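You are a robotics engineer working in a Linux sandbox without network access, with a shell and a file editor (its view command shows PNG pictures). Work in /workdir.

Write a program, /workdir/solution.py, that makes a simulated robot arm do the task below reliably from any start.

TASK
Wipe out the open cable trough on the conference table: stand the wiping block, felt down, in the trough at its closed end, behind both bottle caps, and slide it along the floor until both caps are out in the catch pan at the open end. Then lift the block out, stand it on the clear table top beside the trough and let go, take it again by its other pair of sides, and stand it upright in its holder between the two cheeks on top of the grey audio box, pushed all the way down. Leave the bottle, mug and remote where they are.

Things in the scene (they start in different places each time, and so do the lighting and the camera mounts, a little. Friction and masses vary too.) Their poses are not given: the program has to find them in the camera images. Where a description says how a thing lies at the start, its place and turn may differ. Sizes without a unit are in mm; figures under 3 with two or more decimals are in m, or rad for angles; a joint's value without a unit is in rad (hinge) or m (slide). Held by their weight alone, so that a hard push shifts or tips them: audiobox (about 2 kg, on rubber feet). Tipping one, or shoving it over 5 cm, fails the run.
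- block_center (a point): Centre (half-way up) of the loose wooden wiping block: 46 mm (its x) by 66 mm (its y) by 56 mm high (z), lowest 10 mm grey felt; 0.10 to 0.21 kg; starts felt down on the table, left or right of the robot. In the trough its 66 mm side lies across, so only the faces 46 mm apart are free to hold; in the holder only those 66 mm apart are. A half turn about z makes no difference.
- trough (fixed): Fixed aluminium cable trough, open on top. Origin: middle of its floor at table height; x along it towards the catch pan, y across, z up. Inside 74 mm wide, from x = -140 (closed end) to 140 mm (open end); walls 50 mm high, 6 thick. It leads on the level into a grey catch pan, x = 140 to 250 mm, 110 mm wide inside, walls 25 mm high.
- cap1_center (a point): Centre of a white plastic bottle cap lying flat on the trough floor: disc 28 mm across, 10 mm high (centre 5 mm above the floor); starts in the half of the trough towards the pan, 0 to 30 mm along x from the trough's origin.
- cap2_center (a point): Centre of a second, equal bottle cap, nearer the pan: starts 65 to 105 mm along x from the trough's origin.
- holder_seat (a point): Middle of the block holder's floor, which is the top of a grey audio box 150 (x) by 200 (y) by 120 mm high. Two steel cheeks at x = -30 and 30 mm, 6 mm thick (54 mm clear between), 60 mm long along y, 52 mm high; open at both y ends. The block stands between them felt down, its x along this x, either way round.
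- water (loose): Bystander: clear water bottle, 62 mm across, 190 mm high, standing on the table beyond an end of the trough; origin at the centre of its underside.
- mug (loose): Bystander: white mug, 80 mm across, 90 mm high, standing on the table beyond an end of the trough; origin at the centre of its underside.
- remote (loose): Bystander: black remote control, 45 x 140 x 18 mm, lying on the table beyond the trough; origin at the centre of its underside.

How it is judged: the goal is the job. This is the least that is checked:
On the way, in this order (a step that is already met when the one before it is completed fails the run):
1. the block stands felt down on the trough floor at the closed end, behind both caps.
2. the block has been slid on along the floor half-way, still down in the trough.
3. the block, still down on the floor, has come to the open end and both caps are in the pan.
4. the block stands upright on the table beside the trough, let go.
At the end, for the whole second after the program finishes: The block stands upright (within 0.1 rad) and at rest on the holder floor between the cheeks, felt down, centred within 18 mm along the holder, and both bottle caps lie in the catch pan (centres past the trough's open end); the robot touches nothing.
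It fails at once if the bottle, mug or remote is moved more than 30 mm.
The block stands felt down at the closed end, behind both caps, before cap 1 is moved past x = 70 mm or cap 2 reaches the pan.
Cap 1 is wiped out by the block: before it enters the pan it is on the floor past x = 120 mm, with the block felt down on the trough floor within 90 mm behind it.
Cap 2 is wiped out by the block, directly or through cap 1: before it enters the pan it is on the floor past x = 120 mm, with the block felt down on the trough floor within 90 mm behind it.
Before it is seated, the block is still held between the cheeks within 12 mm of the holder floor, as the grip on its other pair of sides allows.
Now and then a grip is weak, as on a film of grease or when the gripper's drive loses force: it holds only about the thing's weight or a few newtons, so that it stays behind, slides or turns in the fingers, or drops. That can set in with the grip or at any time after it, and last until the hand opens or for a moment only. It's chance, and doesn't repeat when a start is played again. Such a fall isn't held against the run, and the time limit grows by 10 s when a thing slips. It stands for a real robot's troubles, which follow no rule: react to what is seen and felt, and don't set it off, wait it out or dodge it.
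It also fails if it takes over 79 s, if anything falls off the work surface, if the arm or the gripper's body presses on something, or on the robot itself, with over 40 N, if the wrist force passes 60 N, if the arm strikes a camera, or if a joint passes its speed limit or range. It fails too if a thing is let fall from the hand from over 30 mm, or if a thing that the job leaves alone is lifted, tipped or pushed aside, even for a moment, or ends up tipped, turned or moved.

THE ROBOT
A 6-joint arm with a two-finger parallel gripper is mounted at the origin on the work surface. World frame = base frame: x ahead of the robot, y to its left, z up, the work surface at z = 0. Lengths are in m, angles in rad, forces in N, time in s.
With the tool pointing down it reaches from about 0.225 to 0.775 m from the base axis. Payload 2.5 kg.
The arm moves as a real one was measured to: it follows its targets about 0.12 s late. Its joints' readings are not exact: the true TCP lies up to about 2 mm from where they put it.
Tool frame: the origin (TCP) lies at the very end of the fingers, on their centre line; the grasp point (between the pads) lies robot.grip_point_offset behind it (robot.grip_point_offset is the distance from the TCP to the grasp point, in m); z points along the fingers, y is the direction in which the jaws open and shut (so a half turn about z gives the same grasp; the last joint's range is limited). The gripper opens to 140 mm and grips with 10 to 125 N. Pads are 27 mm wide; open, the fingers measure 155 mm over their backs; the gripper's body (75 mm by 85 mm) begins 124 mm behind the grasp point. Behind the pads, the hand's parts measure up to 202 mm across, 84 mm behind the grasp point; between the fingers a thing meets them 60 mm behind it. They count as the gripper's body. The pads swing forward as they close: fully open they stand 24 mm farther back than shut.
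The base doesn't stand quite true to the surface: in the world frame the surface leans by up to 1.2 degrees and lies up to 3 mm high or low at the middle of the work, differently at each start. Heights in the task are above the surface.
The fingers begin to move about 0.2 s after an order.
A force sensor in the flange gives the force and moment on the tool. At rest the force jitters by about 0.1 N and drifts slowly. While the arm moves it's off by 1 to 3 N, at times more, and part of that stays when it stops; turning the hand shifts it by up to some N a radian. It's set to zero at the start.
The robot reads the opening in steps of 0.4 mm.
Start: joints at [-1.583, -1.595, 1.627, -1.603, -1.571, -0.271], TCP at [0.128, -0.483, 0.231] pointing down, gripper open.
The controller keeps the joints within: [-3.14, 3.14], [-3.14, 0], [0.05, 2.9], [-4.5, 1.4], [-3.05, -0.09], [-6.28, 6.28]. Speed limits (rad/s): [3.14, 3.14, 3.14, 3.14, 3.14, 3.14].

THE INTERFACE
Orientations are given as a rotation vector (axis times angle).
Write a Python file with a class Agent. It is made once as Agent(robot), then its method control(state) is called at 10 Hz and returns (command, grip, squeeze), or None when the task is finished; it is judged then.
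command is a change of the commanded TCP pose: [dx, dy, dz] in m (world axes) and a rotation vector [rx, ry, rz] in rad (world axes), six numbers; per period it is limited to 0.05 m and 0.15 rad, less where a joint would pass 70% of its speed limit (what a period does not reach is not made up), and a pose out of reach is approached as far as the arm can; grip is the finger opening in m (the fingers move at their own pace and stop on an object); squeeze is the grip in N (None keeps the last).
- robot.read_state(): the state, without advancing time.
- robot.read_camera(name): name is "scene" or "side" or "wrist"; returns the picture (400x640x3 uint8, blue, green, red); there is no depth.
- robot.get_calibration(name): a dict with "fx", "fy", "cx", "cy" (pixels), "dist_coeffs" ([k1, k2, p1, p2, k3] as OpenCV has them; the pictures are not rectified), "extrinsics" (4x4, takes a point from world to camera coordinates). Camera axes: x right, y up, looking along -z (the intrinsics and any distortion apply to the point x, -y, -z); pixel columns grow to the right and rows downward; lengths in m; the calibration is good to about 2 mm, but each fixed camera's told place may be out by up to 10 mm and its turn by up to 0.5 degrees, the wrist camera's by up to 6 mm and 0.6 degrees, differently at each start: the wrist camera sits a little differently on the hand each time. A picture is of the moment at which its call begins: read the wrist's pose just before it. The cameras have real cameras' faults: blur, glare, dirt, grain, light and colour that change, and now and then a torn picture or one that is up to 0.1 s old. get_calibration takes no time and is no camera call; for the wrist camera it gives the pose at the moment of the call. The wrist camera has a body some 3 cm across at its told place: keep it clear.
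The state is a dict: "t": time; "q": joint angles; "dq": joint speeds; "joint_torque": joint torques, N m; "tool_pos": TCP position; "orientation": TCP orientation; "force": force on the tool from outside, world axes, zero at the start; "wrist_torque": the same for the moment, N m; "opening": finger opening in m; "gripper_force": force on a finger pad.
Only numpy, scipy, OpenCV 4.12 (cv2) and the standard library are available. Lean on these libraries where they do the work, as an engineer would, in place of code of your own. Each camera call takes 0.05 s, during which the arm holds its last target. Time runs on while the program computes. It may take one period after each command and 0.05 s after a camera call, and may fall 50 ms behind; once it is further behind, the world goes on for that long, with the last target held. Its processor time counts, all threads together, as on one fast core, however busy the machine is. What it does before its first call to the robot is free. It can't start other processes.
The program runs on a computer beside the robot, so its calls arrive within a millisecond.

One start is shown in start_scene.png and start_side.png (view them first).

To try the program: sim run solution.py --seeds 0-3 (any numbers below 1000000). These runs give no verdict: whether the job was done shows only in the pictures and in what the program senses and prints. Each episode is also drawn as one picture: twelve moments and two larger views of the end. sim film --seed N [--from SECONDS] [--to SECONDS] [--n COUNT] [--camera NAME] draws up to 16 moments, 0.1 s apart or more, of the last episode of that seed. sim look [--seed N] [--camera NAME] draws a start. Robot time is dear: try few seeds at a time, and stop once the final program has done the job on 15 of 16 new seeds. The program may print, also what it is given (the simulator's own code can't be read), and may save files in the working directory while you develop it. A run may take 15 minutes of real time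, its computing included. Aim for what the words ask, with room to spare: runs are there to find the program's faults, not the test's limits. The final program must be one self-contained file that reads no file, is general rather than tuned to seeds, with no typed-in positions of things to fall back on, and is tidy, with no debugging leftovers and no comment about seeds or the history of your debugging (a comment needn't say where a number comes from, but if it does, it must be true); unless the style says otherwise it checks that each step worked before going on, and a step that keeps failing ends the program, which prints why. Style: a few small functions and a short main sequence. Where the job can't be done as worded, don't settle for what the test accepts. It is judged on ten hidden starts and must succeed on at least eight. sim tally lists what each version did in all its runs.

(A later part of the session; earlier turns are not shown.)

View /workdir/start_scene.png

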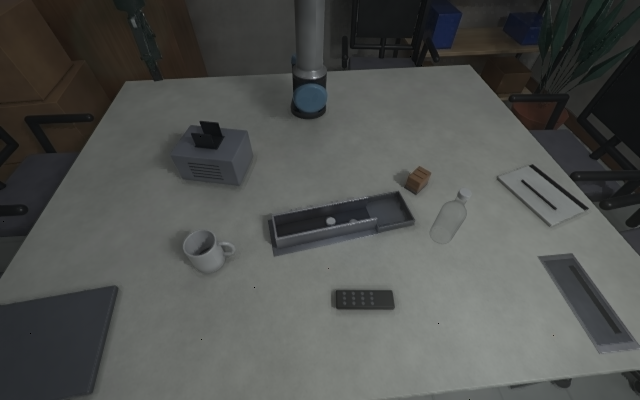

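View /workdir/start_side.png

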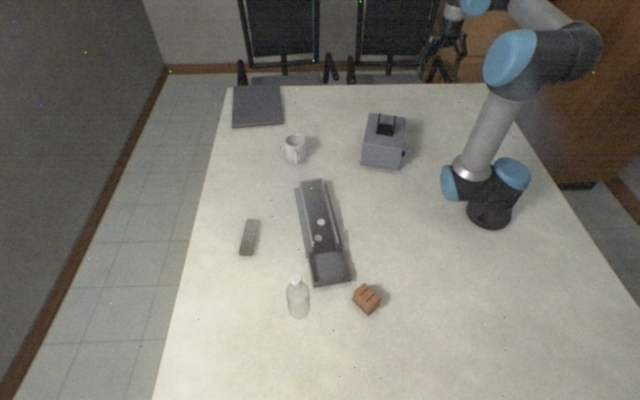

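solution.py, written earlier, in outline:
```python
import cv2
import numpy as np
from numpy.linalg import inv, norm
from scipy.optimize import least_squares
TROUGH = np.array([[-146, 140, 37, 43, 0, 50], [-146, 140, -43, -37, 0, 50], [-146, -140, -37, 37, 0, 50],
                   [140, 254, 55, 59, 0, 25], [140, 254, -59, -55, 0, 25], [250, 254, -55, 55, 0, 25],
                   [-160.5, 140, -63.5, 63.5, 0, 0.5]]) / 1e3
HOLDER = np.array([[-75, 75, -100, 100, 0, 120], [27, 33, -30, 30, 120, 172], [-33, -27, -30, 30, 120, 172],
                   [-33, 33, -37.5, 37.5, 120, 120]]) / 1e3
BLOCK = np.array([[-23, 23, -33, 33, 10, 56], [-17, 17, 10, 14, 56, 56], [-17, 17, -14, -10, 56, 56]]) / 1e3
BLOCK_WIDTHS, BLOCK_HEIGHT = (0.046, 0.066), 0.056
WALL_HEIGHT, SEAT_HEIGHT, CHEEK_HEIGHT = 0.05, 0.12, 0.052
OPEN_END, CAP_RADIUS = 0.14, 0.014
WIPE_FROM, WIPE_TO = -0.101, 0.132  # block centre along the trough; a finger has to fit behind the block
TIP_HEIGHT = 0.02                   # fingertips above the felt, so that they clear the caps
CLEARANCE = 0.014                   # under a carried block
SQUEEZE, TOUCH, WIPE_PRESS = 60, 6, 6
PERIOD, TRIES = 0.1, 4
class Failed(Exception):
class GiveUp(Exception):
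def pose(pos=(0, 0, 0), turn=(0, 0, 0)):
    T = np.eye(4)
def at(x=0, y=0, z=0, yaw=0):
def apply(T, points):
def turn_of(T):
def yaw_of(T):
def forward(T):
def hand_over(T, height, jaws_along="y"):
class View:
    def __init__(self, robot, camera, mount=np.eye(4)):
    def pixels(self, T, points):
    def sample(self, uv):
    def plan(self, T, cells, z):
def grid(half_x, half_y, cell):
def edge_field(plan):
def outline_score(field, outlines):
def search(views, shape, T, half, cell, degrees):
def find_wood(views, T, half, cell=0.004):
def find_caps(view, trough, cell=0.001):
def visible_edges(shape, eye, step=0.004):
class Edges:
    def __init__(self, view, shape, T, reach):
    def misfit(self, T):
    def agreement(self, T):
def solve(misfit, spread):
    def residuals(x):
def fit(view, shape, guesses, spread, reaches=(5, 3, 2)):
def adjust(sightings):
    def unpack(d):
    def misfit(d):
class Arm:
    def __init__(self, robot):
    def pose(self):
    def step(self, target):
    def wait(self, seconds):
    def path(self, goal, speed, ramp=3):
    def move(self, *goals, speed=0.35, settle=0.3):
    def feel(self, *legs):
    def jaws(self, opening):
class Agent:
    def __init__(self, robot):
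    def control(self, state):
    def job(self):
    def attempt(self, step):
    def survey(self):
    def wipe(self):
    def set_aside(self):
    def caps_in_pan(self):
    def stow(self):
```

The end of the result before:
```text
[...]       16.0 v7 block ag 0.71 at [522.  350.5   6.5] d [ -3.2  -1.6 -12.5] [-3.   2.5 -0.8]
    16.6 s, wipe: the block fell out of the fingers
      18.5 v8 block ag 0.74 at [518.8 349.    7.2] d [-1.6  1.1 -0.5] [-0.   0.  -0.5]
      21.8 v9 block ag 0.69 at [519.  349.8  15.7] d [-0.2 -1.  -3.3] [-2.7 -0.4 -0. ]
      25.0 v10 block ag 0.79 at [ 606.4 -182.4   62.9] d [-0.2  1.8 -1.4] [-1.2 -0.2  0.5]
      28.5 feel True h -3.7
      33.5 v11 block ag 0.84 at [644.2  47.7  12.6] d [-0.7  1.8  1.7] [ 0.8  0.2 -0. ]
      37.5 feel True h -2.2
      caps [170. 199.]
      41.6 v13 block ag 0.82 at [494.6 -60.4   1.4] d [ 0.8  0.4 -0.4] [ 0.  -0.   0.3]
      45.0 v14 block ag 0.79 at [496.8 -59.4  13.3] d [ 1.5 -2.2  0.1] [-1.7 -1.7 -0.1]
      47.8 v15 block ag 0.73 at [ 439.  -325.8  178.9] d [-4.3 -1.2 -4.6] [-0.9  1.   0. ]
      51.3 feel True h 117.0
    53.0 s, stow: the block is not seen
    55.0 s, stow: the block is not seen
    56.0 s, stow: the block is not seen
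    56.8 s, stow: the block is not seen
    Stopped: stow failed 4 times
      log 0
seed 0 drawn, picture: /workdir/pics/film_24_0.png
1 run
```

View /workdir/pics/film_24_0.png

```bash
cd /workdir; cat > show.py <<'E'
import sys,pickle
from solution import *
def mkview(rec):
    v=View.__new__(View); v.cal,v.extrinsic,v.image=rec[1],rec[2],rec[3].astype('f4')+10; return v
def tile(L,i,crop=True):
    v=mkview(L['views'][i]); im=cv2.resize(L['views'][i][3],None,fx=2,fy=2,interpolation=cv2.INTER_CUBIC); im=(255*(im/im.max())**.7).astype('u1')
    for j,sh,T in L['fits']:
        if j==i:
            for p in v.pixels(T,visible_edges(sh,inv(v.extrinsic@T)[:3,3])[0]): cv2.circle(im,(p*2+.5).round().astype(int),1,(0,255,0),-1)
    im=im[220:760,400:900].copy() if crop else cv2.resize(im,(864,540))
    cv2.putText(im,f"v{i} t{L['views'][i][4]['t']:.1f}",(5,20),0,.7,(0,0,255),2); return im
if __name__=='__main__':
    L=pickle.load(open(f'logs/{sys.argv[1]}.pkl','rb'))
    if sys.argv[2]=='t':
        np.set_printoptions(precision=1,suppress=True,linewidth=160,formatter={'float':'{:7.1f}'.format})
        for st,T,g,n in L['trace'][::int(sys.argv[5]) if len(sys.argv)>5 else 1]:
            if float(sys.argv[3])<=st['t']<=float(sys.argv[4]): print(f"{st['t']:.1f}",apply(inv(L['trough']),st['tool_pos'])*1e3,f"{apply(inv(L['trough']),T[:3,3])[2]*1e3:.1f}",st['force']@L['trough'][:3,:3],f"{st['opening']*1e3:.1f} {st['gripper_force']:.1f}",'/'.join(n[3:]))
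    else:
        t=[tile(L,int(i)) for i in sys.argv[2:]]; t+=[0*t[0]]*(-len(t)%4)
        cv2.imwrite('m.png',np.vstack([np.hstack(t[i:i+4]) for i in range(0,len(t),4)]))
E
python3 show.py 0 6 7 9 10 14 15 16 17; python3 show.py 0 t 13.5 17;python3 show.py 0 t 25.5 34; python3 show.py 0 t 48 53
```

View /workdir/m.png

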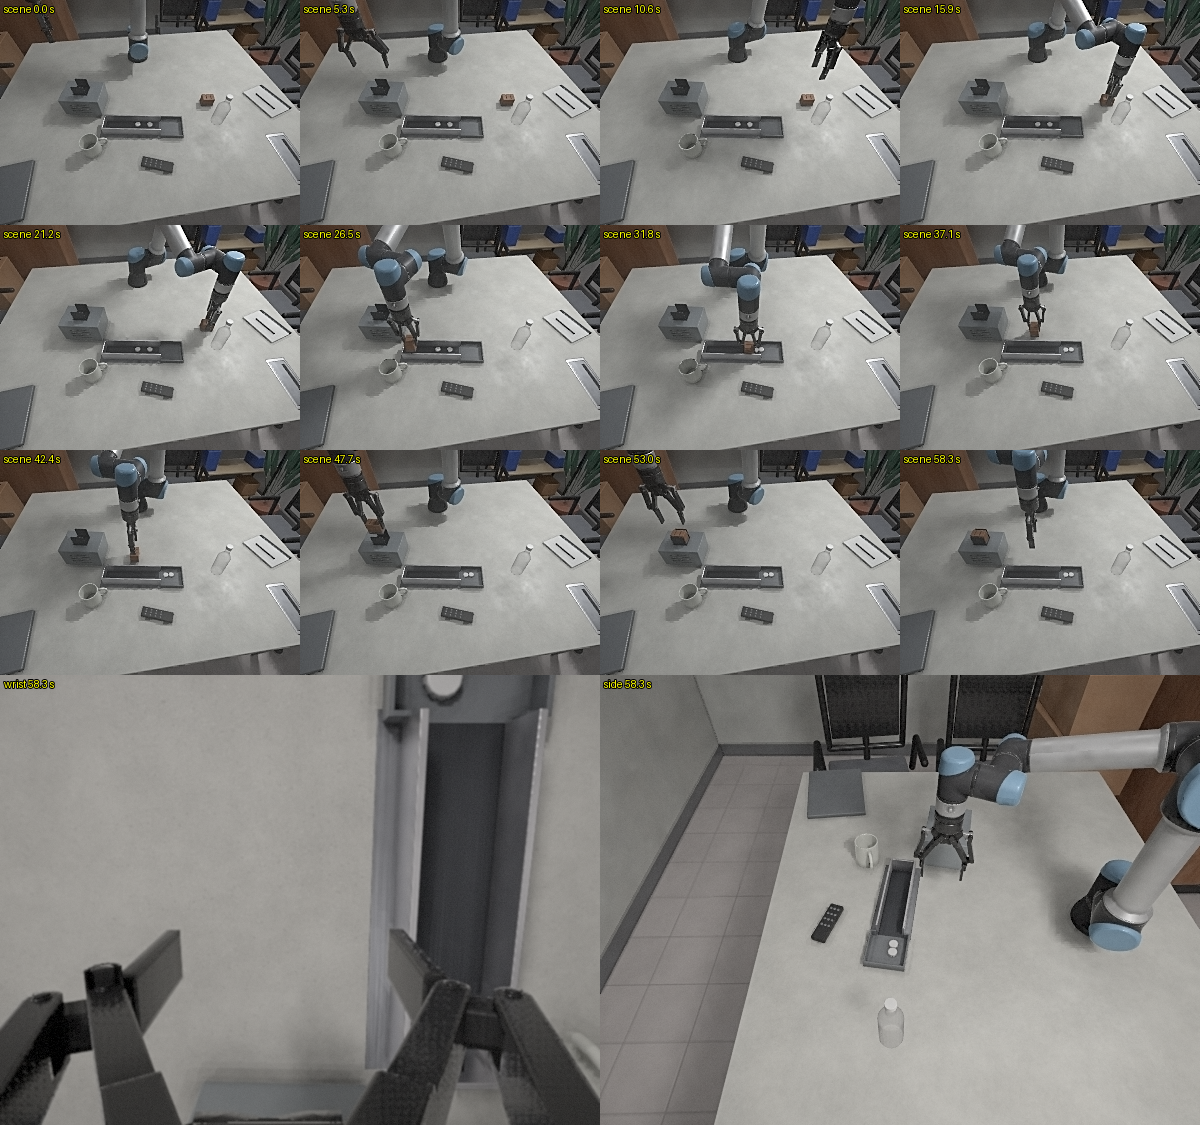

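```text
13.5 [  408.9   174.2    72.2] 69.3 [   -9.0     2.9    -1.4] 70.1 0.0 pick/move/wait/step
13.6 [  408.9   174.1    69.7] 69.3 [  -10.4     2.3    -0.2] 70.1 0.0 pick/move/wait/step
13.7 [  409.0   174.0    69.4] 63.7 [  -10.1     2.1     0.2] 70.1 0.0 pick/_f/feel/step
13.8 [  409.1   173.9    68.5] 58.2 [  -10.5     2.8     0.8] 70.1 0.0 pick/_f/feel/step
13.9 [  409.0   174.0    64.3] 52.6 [  -10.3     3.2     0.4] 70.1 0.0 pick/_f/feel/step
14.0 [  409.0   173.9    59.0] 47.1 [   -9.4     2.9     0.4] 70.1 0.0 pick/_f/feel/step
14.1 [  409.0   174.0    53.4] 41.5 [   -9.7     2.7     0.1] 70.1 0.0 pick/_f/feel/step
14.2 [  409.0   174.0    47.9] 36.0 [   -9.9     3.2     0.4] 70.1 0.0 pick/_f/feel/step
14.3 [  409.0   174.0    42.3] 30.4 [  -10.0     2.5     0.3] 70.1 0.0 pick/_f/feel/step
14.4 [  409.0   174.0    36.8] 24.8 [  -10.2     2.5    -0.5] 70.1 0.0 pick/_f/feel/step
14.5 [  409.0   174.0    31.2] 19.3 [   -9.8     2.4     0.6] 70.1 0.0 pick/_f/feel/step
14.6 [  409.0   174.0    25.6] 19.3 [  -10.3     2.4    -0.2] 70.1 0.0 pick/_f/feel/wait/step
14.7 [  408.9   174.1    21.0] 19.3 [  -10.0     2.7    -0.4] 70.1 0.0 pick/_f/feel/wait/step
14.8 [  408.9   174.1    19.5] 19.3 [  -10.0     2.7     0.1] 70.1 0.0 pick/jaws/wait/step
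14.9 [  409.0   174.0    19.3] 19.3 [  -10.0     2.3     0.1] 70.1 0.0 pick/jaws/wait/step
15.0 [  409.0   174.0    19.3] 19.3 [  -10.0     2.3     0.3] 70.1 0.0 pick/jaws/wait/step
15.1 [  409.0   174.0    19.3] 19.3 [   -9.9     2.4     0.3] 47.7 0.0 pick/jaws/wait/step
15.2 [  409.2   173.8    19.6] 19.3 [  -10.4     2.2     3.4] 44.4 60.8 pick/jaws/wait/step
15.3 [  409.1   173.8    19.6] 21.3 [  -10.1     1.9     2.2] 44.4 60.7 pick/lift/move/step
15.4 [  409.0   174.0    19.7] 25.3 [  -10.2     2.4    -1.6] 45.5 14.1 pick/lift/move/step
15.5 [  408.9   174.1    21.4] 29.3 [  -10.4     2.4    -1.0] 45.9 4.6 pick/lift/move/step
15.6 [  408.9   174.0    24.8] 31.3 [   -9.8     1.7    -0.8] 45.9 4.1 pick/lift/move/step
15.7 [  409.0   174.0    28.4] 31.3 [   -9.5     1.8    -0.2] 45.9 3.8 pick/lift/move/wait/step
15.8 [  409.0   174.0    30.6] 31.3 [   -9.7     2.9    -0.4] 45.9 3.6 pick/lift/move/wait/step
15.9 [  409.0   174.0    31.2] 31.3 [   -9.4     2.7    -0.6] 45.9 4.0 pick/lift/move/wait/step
16.0 [  409.0   174.0    31.3] 38.5 [   -9.5     2.6    -0.6] 45.9 4.4 carry/rise/move/step
16.3 [  408.9   174.1    32.4] 53.0 [   -9.7     2.8    -1.8] 45.9 4.4 carry/rise/move/step
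16.4 [  408.8   174.2    38.9] 74.8 [  -10.3     2.6    -2.0] 45.9 4.4 carry/rise/move/step
16.5 [  408.9   174.1    52.4] 89.3 [   -9.7     2.2    -2.3] 45.5 4.4 carry/rise/move/step
16.6 [  409.1   173.8    70.9] 89.3 [   -9.9     3.0    -0.0] 33.9 0.0 let_go/jaws/wait/step
16.7 [  409.3   173.6    84.8] 89.3 [   -9.9     3.3     1.4] 33.9 0.0 let_go/jaws/wait/step
16.8 [  409.1   173.8    88.6] 89.3 [  -10.0     2.6    -0.3] 33.9 0.0 let_go/jaws/wait/step
16.9 [  409.0   174.0    89.2] 89.3 [  -10.0     2.0    -0.3] 56.3 0.0 let_go/jaws/wait/step
17.0 [  409.0   174.0    89.3] 89.3 [   -9.9     2.0    -0.3] 70.1 0.0 let_go/jaws/wait/step
25.5 [ -101.0    -0.5    81.1] 80.7 [   -3.0     5.4    -1.4] 44.4 60.4 insert/move/wait/step
25.6 [ -101.0    -0.6    80.6] 80.7 [   -3.0     5.2    -1.2] 44.4 60.4 insert/move/wait/step
25.7 [ -101.0    -0.7    80.5] 79.3 [   -3.0     5.2    -0.9] 44.4 60.4 insert/_f/feel/step
25.8 [ -100.9    -0.7    80.3] 78.0 [   -3.0     5.0    -0.8] 44.4 60.4 insert/_f/feel/step
25.9 [ -101.0    -0.7    79.3] 76.6 [   -3.1     5.0    -1.0] 44.4 60.4 insert/_f/feel/step
26.0 [ -101.0    -0.7    77.9] 75.2 [   -2.8     5.0    -0.6] 44.4 60.4 insert/_f/feel/step
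26.1 [ -101.0    -0.7    76.6] 73.8 [   -3.1     5.0    -1.6] 44.4 60.4 insert/_f/feel/step
26.2 [ -101.0    -0.7    75.2] 72.5 [   -3.2     5.2    -1.7] 44.4 60.4 insert/_f/feel/step
26.3 [ -100.9    -0.7    73.8] 71.1 [   -3.1     5.1    -1.7] 44.4 60.4 insert/_f/feel/step
26.4 [ -101.0    -0.7    72.5] 69.7 [   -3.5     5.3    -1.6] 44.4 60.4 insert/_f/feel/step
26.5 [ -101.0    -0.7    71.1] 64.1 [   -2.9     5.2    -1.6] 44.4 60.4 insert/_f/feel/step
26.6 [ -101.0    -0.8    69.1] 58.6 [   -2.7     5.4    -1.4] 44.4 60.4 insert/_f/feel/step
26.7 [ -101.0    -0.7    64.5] 53.0 [   -3.4     5.0    -1.7] 44.4 60.4 insert/_f/feel/step
26.8 [ -101.0    -0.8    59.2] 47.4 [   -3.2     5.7    -1.7] 44.4 60.4 insert/_f/feel/step
26.9 [ -101.0    -0.7    53.6] 41.8 [   -2.3     5.0    -1.8] 44.4 60.4 insert/_f/feel/step
27.0 [ -101.0    -0.7    48.0] 36.3 [   -3.0     4.9    -1.2] 44.4 60.4 insert/_f/feel/step
27.1 [ -101.0    -0.7    42.4] 30.7 [   -3.0     5.0    -1.5] 44.4 60.4 insert/_f/feel/step
27.2 [ -101.0    -0.7    36.9] 29.8 [   -2.5     4.9    -2.0] 44.4 60.4 insert/_f/feel/step
27.3 [ -100.9    -0.7    32.1] 28.8 [   -2.5     5.0    -2.8] 44.4 60.4 insert/_f/feel/step
27.4 [ -100.9    -0.6    29.9] 27.9 [   -2.7     4.8    -1.2] 44.4 60.4 insert/_f/feel/step
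27.5 [ -101.0    -0.7    28.8] 27.0 [   -2.5     5.0    -1.0] 44.4 60.4 insert/_f/feel/step
27.6 [ -101.0    -0.7    27.9] 26.1 [   -2.4     5.5    -1.4] 44.4 60.4 insert/_f/feel/step
27.7 [ -101.0    -0.7    26.9] 25.1 [   -2.8     5.3    -1.7] 44.4 60.4 insert/_f/feel/step
27.8 [ -101.0    -0.7    26.0] 24.2 [   -2.6     5.8    -1.7] 44.4 60.4 insert/_f/feel/step
27.9 [ -101.0    -0.7    25.1] 23.3 [   -3.0     5.8    -1.4] 44.4 60.4 insert/_f/feel/step
28.0 [ -101.0    -0.7    24.1] 22.3 [   -2.7     5.4    -1.0] 44.4 60.4 insert/_f/feel/step
28.1 [ -101.0    -0.7    23.2] 21.4 [   -2.4     5.5    -1.3] 44.4 60.4 insert/_f/feel/step
28.2 [ -100.9    -0.7    22.3] 20.5 [   -2.9     5.4    -1.9] 44.4 60.4 insert/_f/feel/step
28.3 [ -101.0    -0.7    21.4] 19.6 [   -2.6     5.0    -1.4] 44.4 60.4 insert/_f/feel/step
28.4 [ -101.1    -1.0    21.0] 21.0 [   -1.6     7.5     9.9] 44.4 61.4 insert/_f/feel/step
28.5 [ -101.2    -1.3    21.0] 21.1 [   -1.7     7.0     9.9] 44.4 61.5 slide/step
28.6 [ -101.0    -1.2    21.1] 21.0 [   -3.6     4.4     1.7] 44.4 60.6 slide/step
28.7 [  -99.1    -1.1    21.1] 20.9 [   -3.3     5.1     0.9] 44.4 60.6 slide/step
28.8 [  -95.4    -1.1    21.1] 20.9 [   -4.2     5.4     0.6] 44.4 60.6 slide/step
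28.9 [  -90.0    -1.1    21.1] 20.8 [   -3.9     4.7     1.6] 44.4 60.6 slide/step
29.0 [  -84.2    -1.1    21.1] 20.8 [   -3.7     5.4     1.6] 44.4 60.6 slide/step
29.1 [  -78.2    -1.2    21.0] 20.7 [   -3.9     4.6     2.1] 44.4 60.6 slide/step
29.2 [  -72.3    -1.2    21.0] 20.7 [   -4.6     4.9     1.3] 44.4 60.6 slide/step
29.3 [  -66.3    -1.2    20.9] 20.6 [   -3.8     4.9     3.0] 44.4 60.6 slide/step
29.4 [  -60.3    -1.2    20.9] 20.6 [   -4.1     5.0     2.9] 44.4 60.6 slide/step
29.5 [  -54.3    -1.2    20.9] 20.5 [   -2.9     6.0     1.5] 44.4 60.6 slide/step
29.6 [  -48.4    -1.2    20.9] 20.5 [   -4.0     5.2     1.4] 44.4 60.6 slide/step
29.7 [  -42.4    -1.2    20.8] 20.4 [   -3.6     5.3     2.7] 44.4 60.6 slide/step
29.8 [  -36.4    -1.3    20.8] 20.4 [   -3.6     4.9     2.8] 44.4 60.6 slide/step
29.9 [  -30.5    -1.3    20.8] 20.4 [   -3.8     5.1     3.1] 44.4 60.7 slide/step
30.0 [  -24.5    -1.3    20.7] 20.4 [   -4.6     4.8     3.1] 44.4 60.7 slide/step
30.1 [  -18.5    -1.3    20.7] 20.3 [   -3.8     5.5     3.7] 44.4 60.7 slide/step
30.2 [  -12.6    -1.3    20.7] 20.3 [   -4.2     5.1     2.8] 44.4 60.7 slide/step
30.3 [   -6.6    -1.3    20.7] 20.3 [   -4.4     4.9     3.2] 44.4 60.7 slide/step
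30.4 [   -0.6    -1.3    20.6] 20.2 [   -5.1     4.6     3.2] 44.4 60.7 slide/step
30.5 [    5.4    -1.3    20.6] 20.2 [   -4.8     5.2     3.8] 44.4 60.7 slide/step
30.6 [   11.3    -1.3    20.6] 20.2 [   -4.6     5.8     3.0] 44.4 60.7 slide/step
30.7 [   17.3    -1.3    20.6] 20.2 [   -3.9     5.8     3.7] 44.4 60.7 slide/step
30.8 [   23.3    -1.3    20.6] 20.1 [   -3.9     4.4     3.8] 44.4 60.7 slide/step
30.9 [   29.3    -1.3    20.5] 20.1 [   -4.3     5.5     3.6] 44.4 60.7 slide/step
31.0 [   35.3    -1.3    20.5] 20.1 [   -4.7     5.1     2.9] 44.4 60.7 slide/step
31.1 [   41.2    -1.3    20.5] 20.1 [   -4.5     4.6     3.8] 44.4 60.7 slide/step
31.2 [   47.2    -1.3    20.5] 20.0 [   -3.7     4.6     3.0] 44.4 60.7 slide/step
31.3 [   53.2    -1.3    20.4] 20.0 [   -4.4     5.2     4.2] 44.4 60.7 slide/step
31.4 [   59.2    -1.3    20.4] 20.0 [   -4.8     5.1     3.9] 44.4 60.7 slide/step
31.5 [   65.2    -1.3    20.4] 20.0 [   -3.9     5.0     4.1] 44.4 60.7 slide/step
31.6 [   71.1    -1.3    20.4] 20.0 [   -3.8     5.3     4.0] 44.4 60.7 slide/step
31.7 [   77.1    -1.3    20.3] 20.0 [   -3.9     4.9     4.0] 44.4 60.7 slide/step
31.8 [   83.1    -1.3    20.3] 19.9 [   -3.3     4.7     3.2] 44.4 60.7 slide/step
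31.9 [   89.1    -1.3    20.3] 19.9 [   -4.4     5.3     2.9] 44.4 60.7 slide/step
32.0 [   95.0    -1.3    20.3] 19.9 [   -3.9     5.2     3.8] 44.4 60.7 slide/step
32.1 [  101.0    -1.3    20.3] 19.9 [   -4.2     5.3     3.8] 44.4 60.7 slide/step
32.2 [  107.0    -1.3    20.2] 19.8 [   -4.1     5.4     3.0] 44.4 60.7 slide/step
32.3 [  113.0    -1.3    20.2] 19.8 [   -4.5     5.4     3.0] 44.4 60.7 slide/step
32.4 [  118.9    -1.3    20.2] 19.8 [   -4.9     5.2     3.2] 44.4 60.7 slide/step
32.5 [  124.6    -1.3    20.2] 19.7 [   -4.2     4.9     3.5] 44.4 60.7 slide/step
32.6 [  128.8    -1.3    20.1] 19.7 [   -4.8     4.8     4.1] 44.4 60.7 slide/wait/step
32.7 [  131.1    -1.3    20.1] 19.7 [   -3.8     5.1     4.4] 44.4 60.8 slide/wait/step
32.8 [  131.6    -1.3    20.1] 21.7 [   -4.3     5.6     4.6] 44.4 60.8 lift/move/step
32.9 [  131.8    -1.1    20.3] 25.7 [   -3.5     5.3    -0.6] 44.4 60.3 lift/move/step
33.0 [  132.0    -0.8    21.7] 29.7 [   -2.9     5.4    -2.0] 44.4 60.3 lift/move/step
33.1 [  132.0    -0.8    25.1] 31.7 [   -2.3     4.7    -2.6] 44.4 60.3 lift/move/step
33.2 [  132.0    -0.9    28.7] 31.7 [   -2.9     4.7    -1.6] 44.4 60.3 lift/move/wait/step
33.3 [  132.0    -1.0    30.9] 31.7 [   -2.5     4.7    -1.8] 44.4 60.3 lift/move/wait/step
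33.4 [  132.0    -0.9    31.5] 31.7 [   -2.6     4.5    -1.6] 44.4 60.3 lift/move/wait/step
33.5 [  132.0    -0.9    31.5] 37.9 [   -2.6     4.9    -1.9] 44.4 60.3 carry/rise/move/step
33.8 [  132.0    -0.7    32.4] 50.2 [   -2.8     4.9    -2.7] 44.4 60.3 carry/rise/move/step
33.9 [  132.0    -0.7    38.0] 68.6 [   -3.5     4.8    -2.6] 44.4 60.3 carry/rise/move/step
34.0 [  132.0    -0.7    49.4] 80.9 [   -3.1     5.0    -2.6] 44.4 60.3 carry/rise/move/step
48.1 [ -266.7   140.9   205.6] 203.7 [   -2.5     5.4    -1.8] 64.2 60.8 insert/move/step
48.2 [ -266.7   139.8   204.8] 202.5 [   -2.9     5.2    -1.6] 64.2 60.8 insert/move/step
48.3 [ -266.8   138.5   203.6] 202.5 [   -2.7     5.7    -1.7] 64.2 60.8 insert/move/wait/step
48.4 [ -266.8   137.3   202.7] 202.5 [   -2.7     5.1    -1.7] 64.2 60.8 insert/move/wait/step
48.5 [ -266.8   137.0   202.4] 202.5 [   -2.5     4.8    -1.5] 64.2 60.8 insert/move/wait/step
48.6 [ -266.8   136.9   202.4] 201.1 [   -2.5     5.0    -1.3] 64.2 60.8 insert/_f/feel/step
48.7 [ -266.8   136.9   202.1] 199.8 [   -2.5     5.0    -1.4] 64.2 60.8 insert/_f/feel/step
48.8 [ -266.8   136.9   201.1] 198.4 [   -2.3     5.0    -1.7] 64.2 60.8 insert/_f/feel/step
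48.9 [ -266.8   136.9   199.8] 197.0 [   -2.5     5.0    -1.4] 64.2 60.8 insert/_f/feel/step
49.0 [ -266.8   136.9   198.4] 195.6 [   -2.5     4.7    -1.4] 64.2 60.8 insert/_f/feel/step
49.1 [ -266.8   136.9   197.0] 194.3 [   -3.0     5.0    -1.1] 64.2 60.8 insert/_f/feel/step
49.2 [ -266.8   136.9   195.7] 192.9 [   -2.5     5.7    -1.2] 64.2 60.8 insert/_f/feel/step
49.3 [ -266.8   136.9   194.3] 191.5 [   -2.5     5.1    -1.3] 64.2 60.8 insert/_f/feel/step
49.4 [ -266.8   136.9   192.9] 185.7 [   -2.5     4.7    -1.4] 64.2 60.8 insert/_f/feel/step
49.5 [ -266.8   136.8   190.8] 179.8 [   -2.7     4.9    -0.8] 64.2 60.8 insert/_f/feel/step
49.6 [ -266.9   136.8   186.1] 173.9 [   -2.3     5.2    -1.1] 64.2 60.8 insert/_f/feel/step
49.7 [ -266.8   136.8   180.4] 168.1 [   -2.6     5.2    -1.1] 64.2 60.8 insert/_f/feel/step
49.8 [ -266.8   136.9   174.6] 162.2 [   -2.6     5.1    -1.4] 64.2 60.8 insert/_f/feel/step
49.9 [ -266.8   136.9   168.8] 156.4 [   -3.2     4.9    -1.2] 64.2 60.8 insert/_f/feel/step
50.0 [ -266.8   136.9   162.9] 150.5 [   -2.3     5.3    -1.3] 64.2 60.8 insert/_f/feel/step
50.1 [ -266.8   136.9   157.0] 149.6 [   -2.4     4.1    -1.4] 64.2 60.8 insert/_f/feel/step
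50.2 [ -266.7   137.0   151.9] 148.7 [   -2.5     5.1    -2.4] 64.2 60.8 insert/_f/feel/step
50.3 [ -266.7   136.9   149.8] 147.7 [   -2.7     4.8    -1.6] 64.2 60.8 insert/_f/feel/step
50.4 [ -266.8   136.9   148.7] 146.8 [   -2.4     4.6    -1.5] 64.2 60.8 insert/_f/feel/step
50.5 [ -266.8   136.9   147.7] 145.9 [   -2.5     5.1    -1.7] 64.2 60.8 insert/_f/feel/step
50.6 [ -266.8   136.9   146.8] 144.9 [   -2.4     4.9    -1.7] 64.2 60.8 insert/_f/feel/step
50.7 [ -266.8   136.9   145.8] 144.0 [   -2.1     5.0    -1.3] 64.2 60.8 insert/_f/feel/step
50.8 [ -266.8   136.9   144.9] 143.1 [   -2.7     4.8    -1.6] 64.2 60.8 insert/_f/feel/step
50.9 [ -266.8   136.9   144.0] 142.2 [   -2.5     5.4    -1.8] 64.2 60.8 insert/_f/feel/step
51.0 [ -266.8   136.9   143.0] 141.2 [   -2.7     5.1    -1.6] 64.2 60.8 insert/_f/feel/step
51.1 [ -266.8   136.9   142.1] 140.3 [   -3.0     5.3    -1.7] 64.2 60.8 insert/_f/feel/step
51.2 [ -266.9   136.7   141.6] 141.6 [   -1.1     6.9     7.6] 64.2 61.6 insert/_f/feel/step
51.3 [ -267.0   136.6   141.5] 141.6 [   -0.7     7.1     8.5] 64.2 61.9 let_go/jaws/wait/step
51.4 [ -267.0   136.6   141.7] 141.6 [   -2.4     5.5     1.7] 64.2 61.1 let_go/jaws/wait/step
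51.5 [ -267.0   136.7   141.7] 141.6 [   -2.5     5.1     0.8] 64.2 61.1 let_go/jaws/wait/step
51.6 [ -266.9   136.7   141.6] 141.6 [   -2.4     5.1     0.5] 86.5 0.0 let_go/jaws/wait/step
51.7 [ -266.9   136.7   141.6] 141.6 [   -2.3     5.1     0.4] 89.9 0.0 let_go/jaws/wait/step
51.8 [ -266.9   136.7   141.6] 148.4 [   -2.3     4.9     0.2] 89.9 0.0 let_go/rise/move/step
51.9 [ -266.8   136.9   142.6] 162.0 [   -2.6     5.5    -1.0] 89.9 0.0 let_go/rise/move/step
52.0 [ -266.8   136.9   148.8] 182.5 [   -2.7     5.6    -1.0] 89.9 0.0 let_go/rise/move/step
52.1 [ -266.9   136.8   161.5] 196.2 [   -2.5     5.7    -1.3] 89.9 0.0 let_go/rise/move/step
52.2 [ -267.1   136.5   178.9] 203.0 [   -1.8     4.7    -0.6] 89.9 0.0 let_go/rise/move/step
52.3 [ -267.1   136.5   192.9] 212.0 [   -2.9     4.9     0.5] 89.9 0.0 move/step
52.4 [ -267.0   136.8   202.0] 221.0 [   -3.3     5.5    -0.6] 89.9 0.0 move/step
52.5 [ -266.9   137.6   210.8] 230.0 [   -3.1     4.5     0.0] 89.9 0.0 move/step
52.6 [ -266.9   138.5   219.7] 230.0 [   -2.9     4.8    -0.4] 89.9 0.0 move/wait/step
52.7 [ -266.9   139.2   227.4] 230.0 [   -2.8     4.7     0.4] 89.9 0.0 move/wait/step
52.8 [ -266.8   139.5   229.6] 230.0 [   -2.4     4.6    -0.5] 89.9 0.0 move/wait/step
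52.9 [ -266.8   139.6   229.9] 230.0 [   -2.6     4.7    -0.2] 89.9 0.0 move/wait/step
53.0 [ -266.8   139.6   230.0] 229.5 [   -2.8     4.6    -0.3] 89.9 0.0 pick/move/step
```

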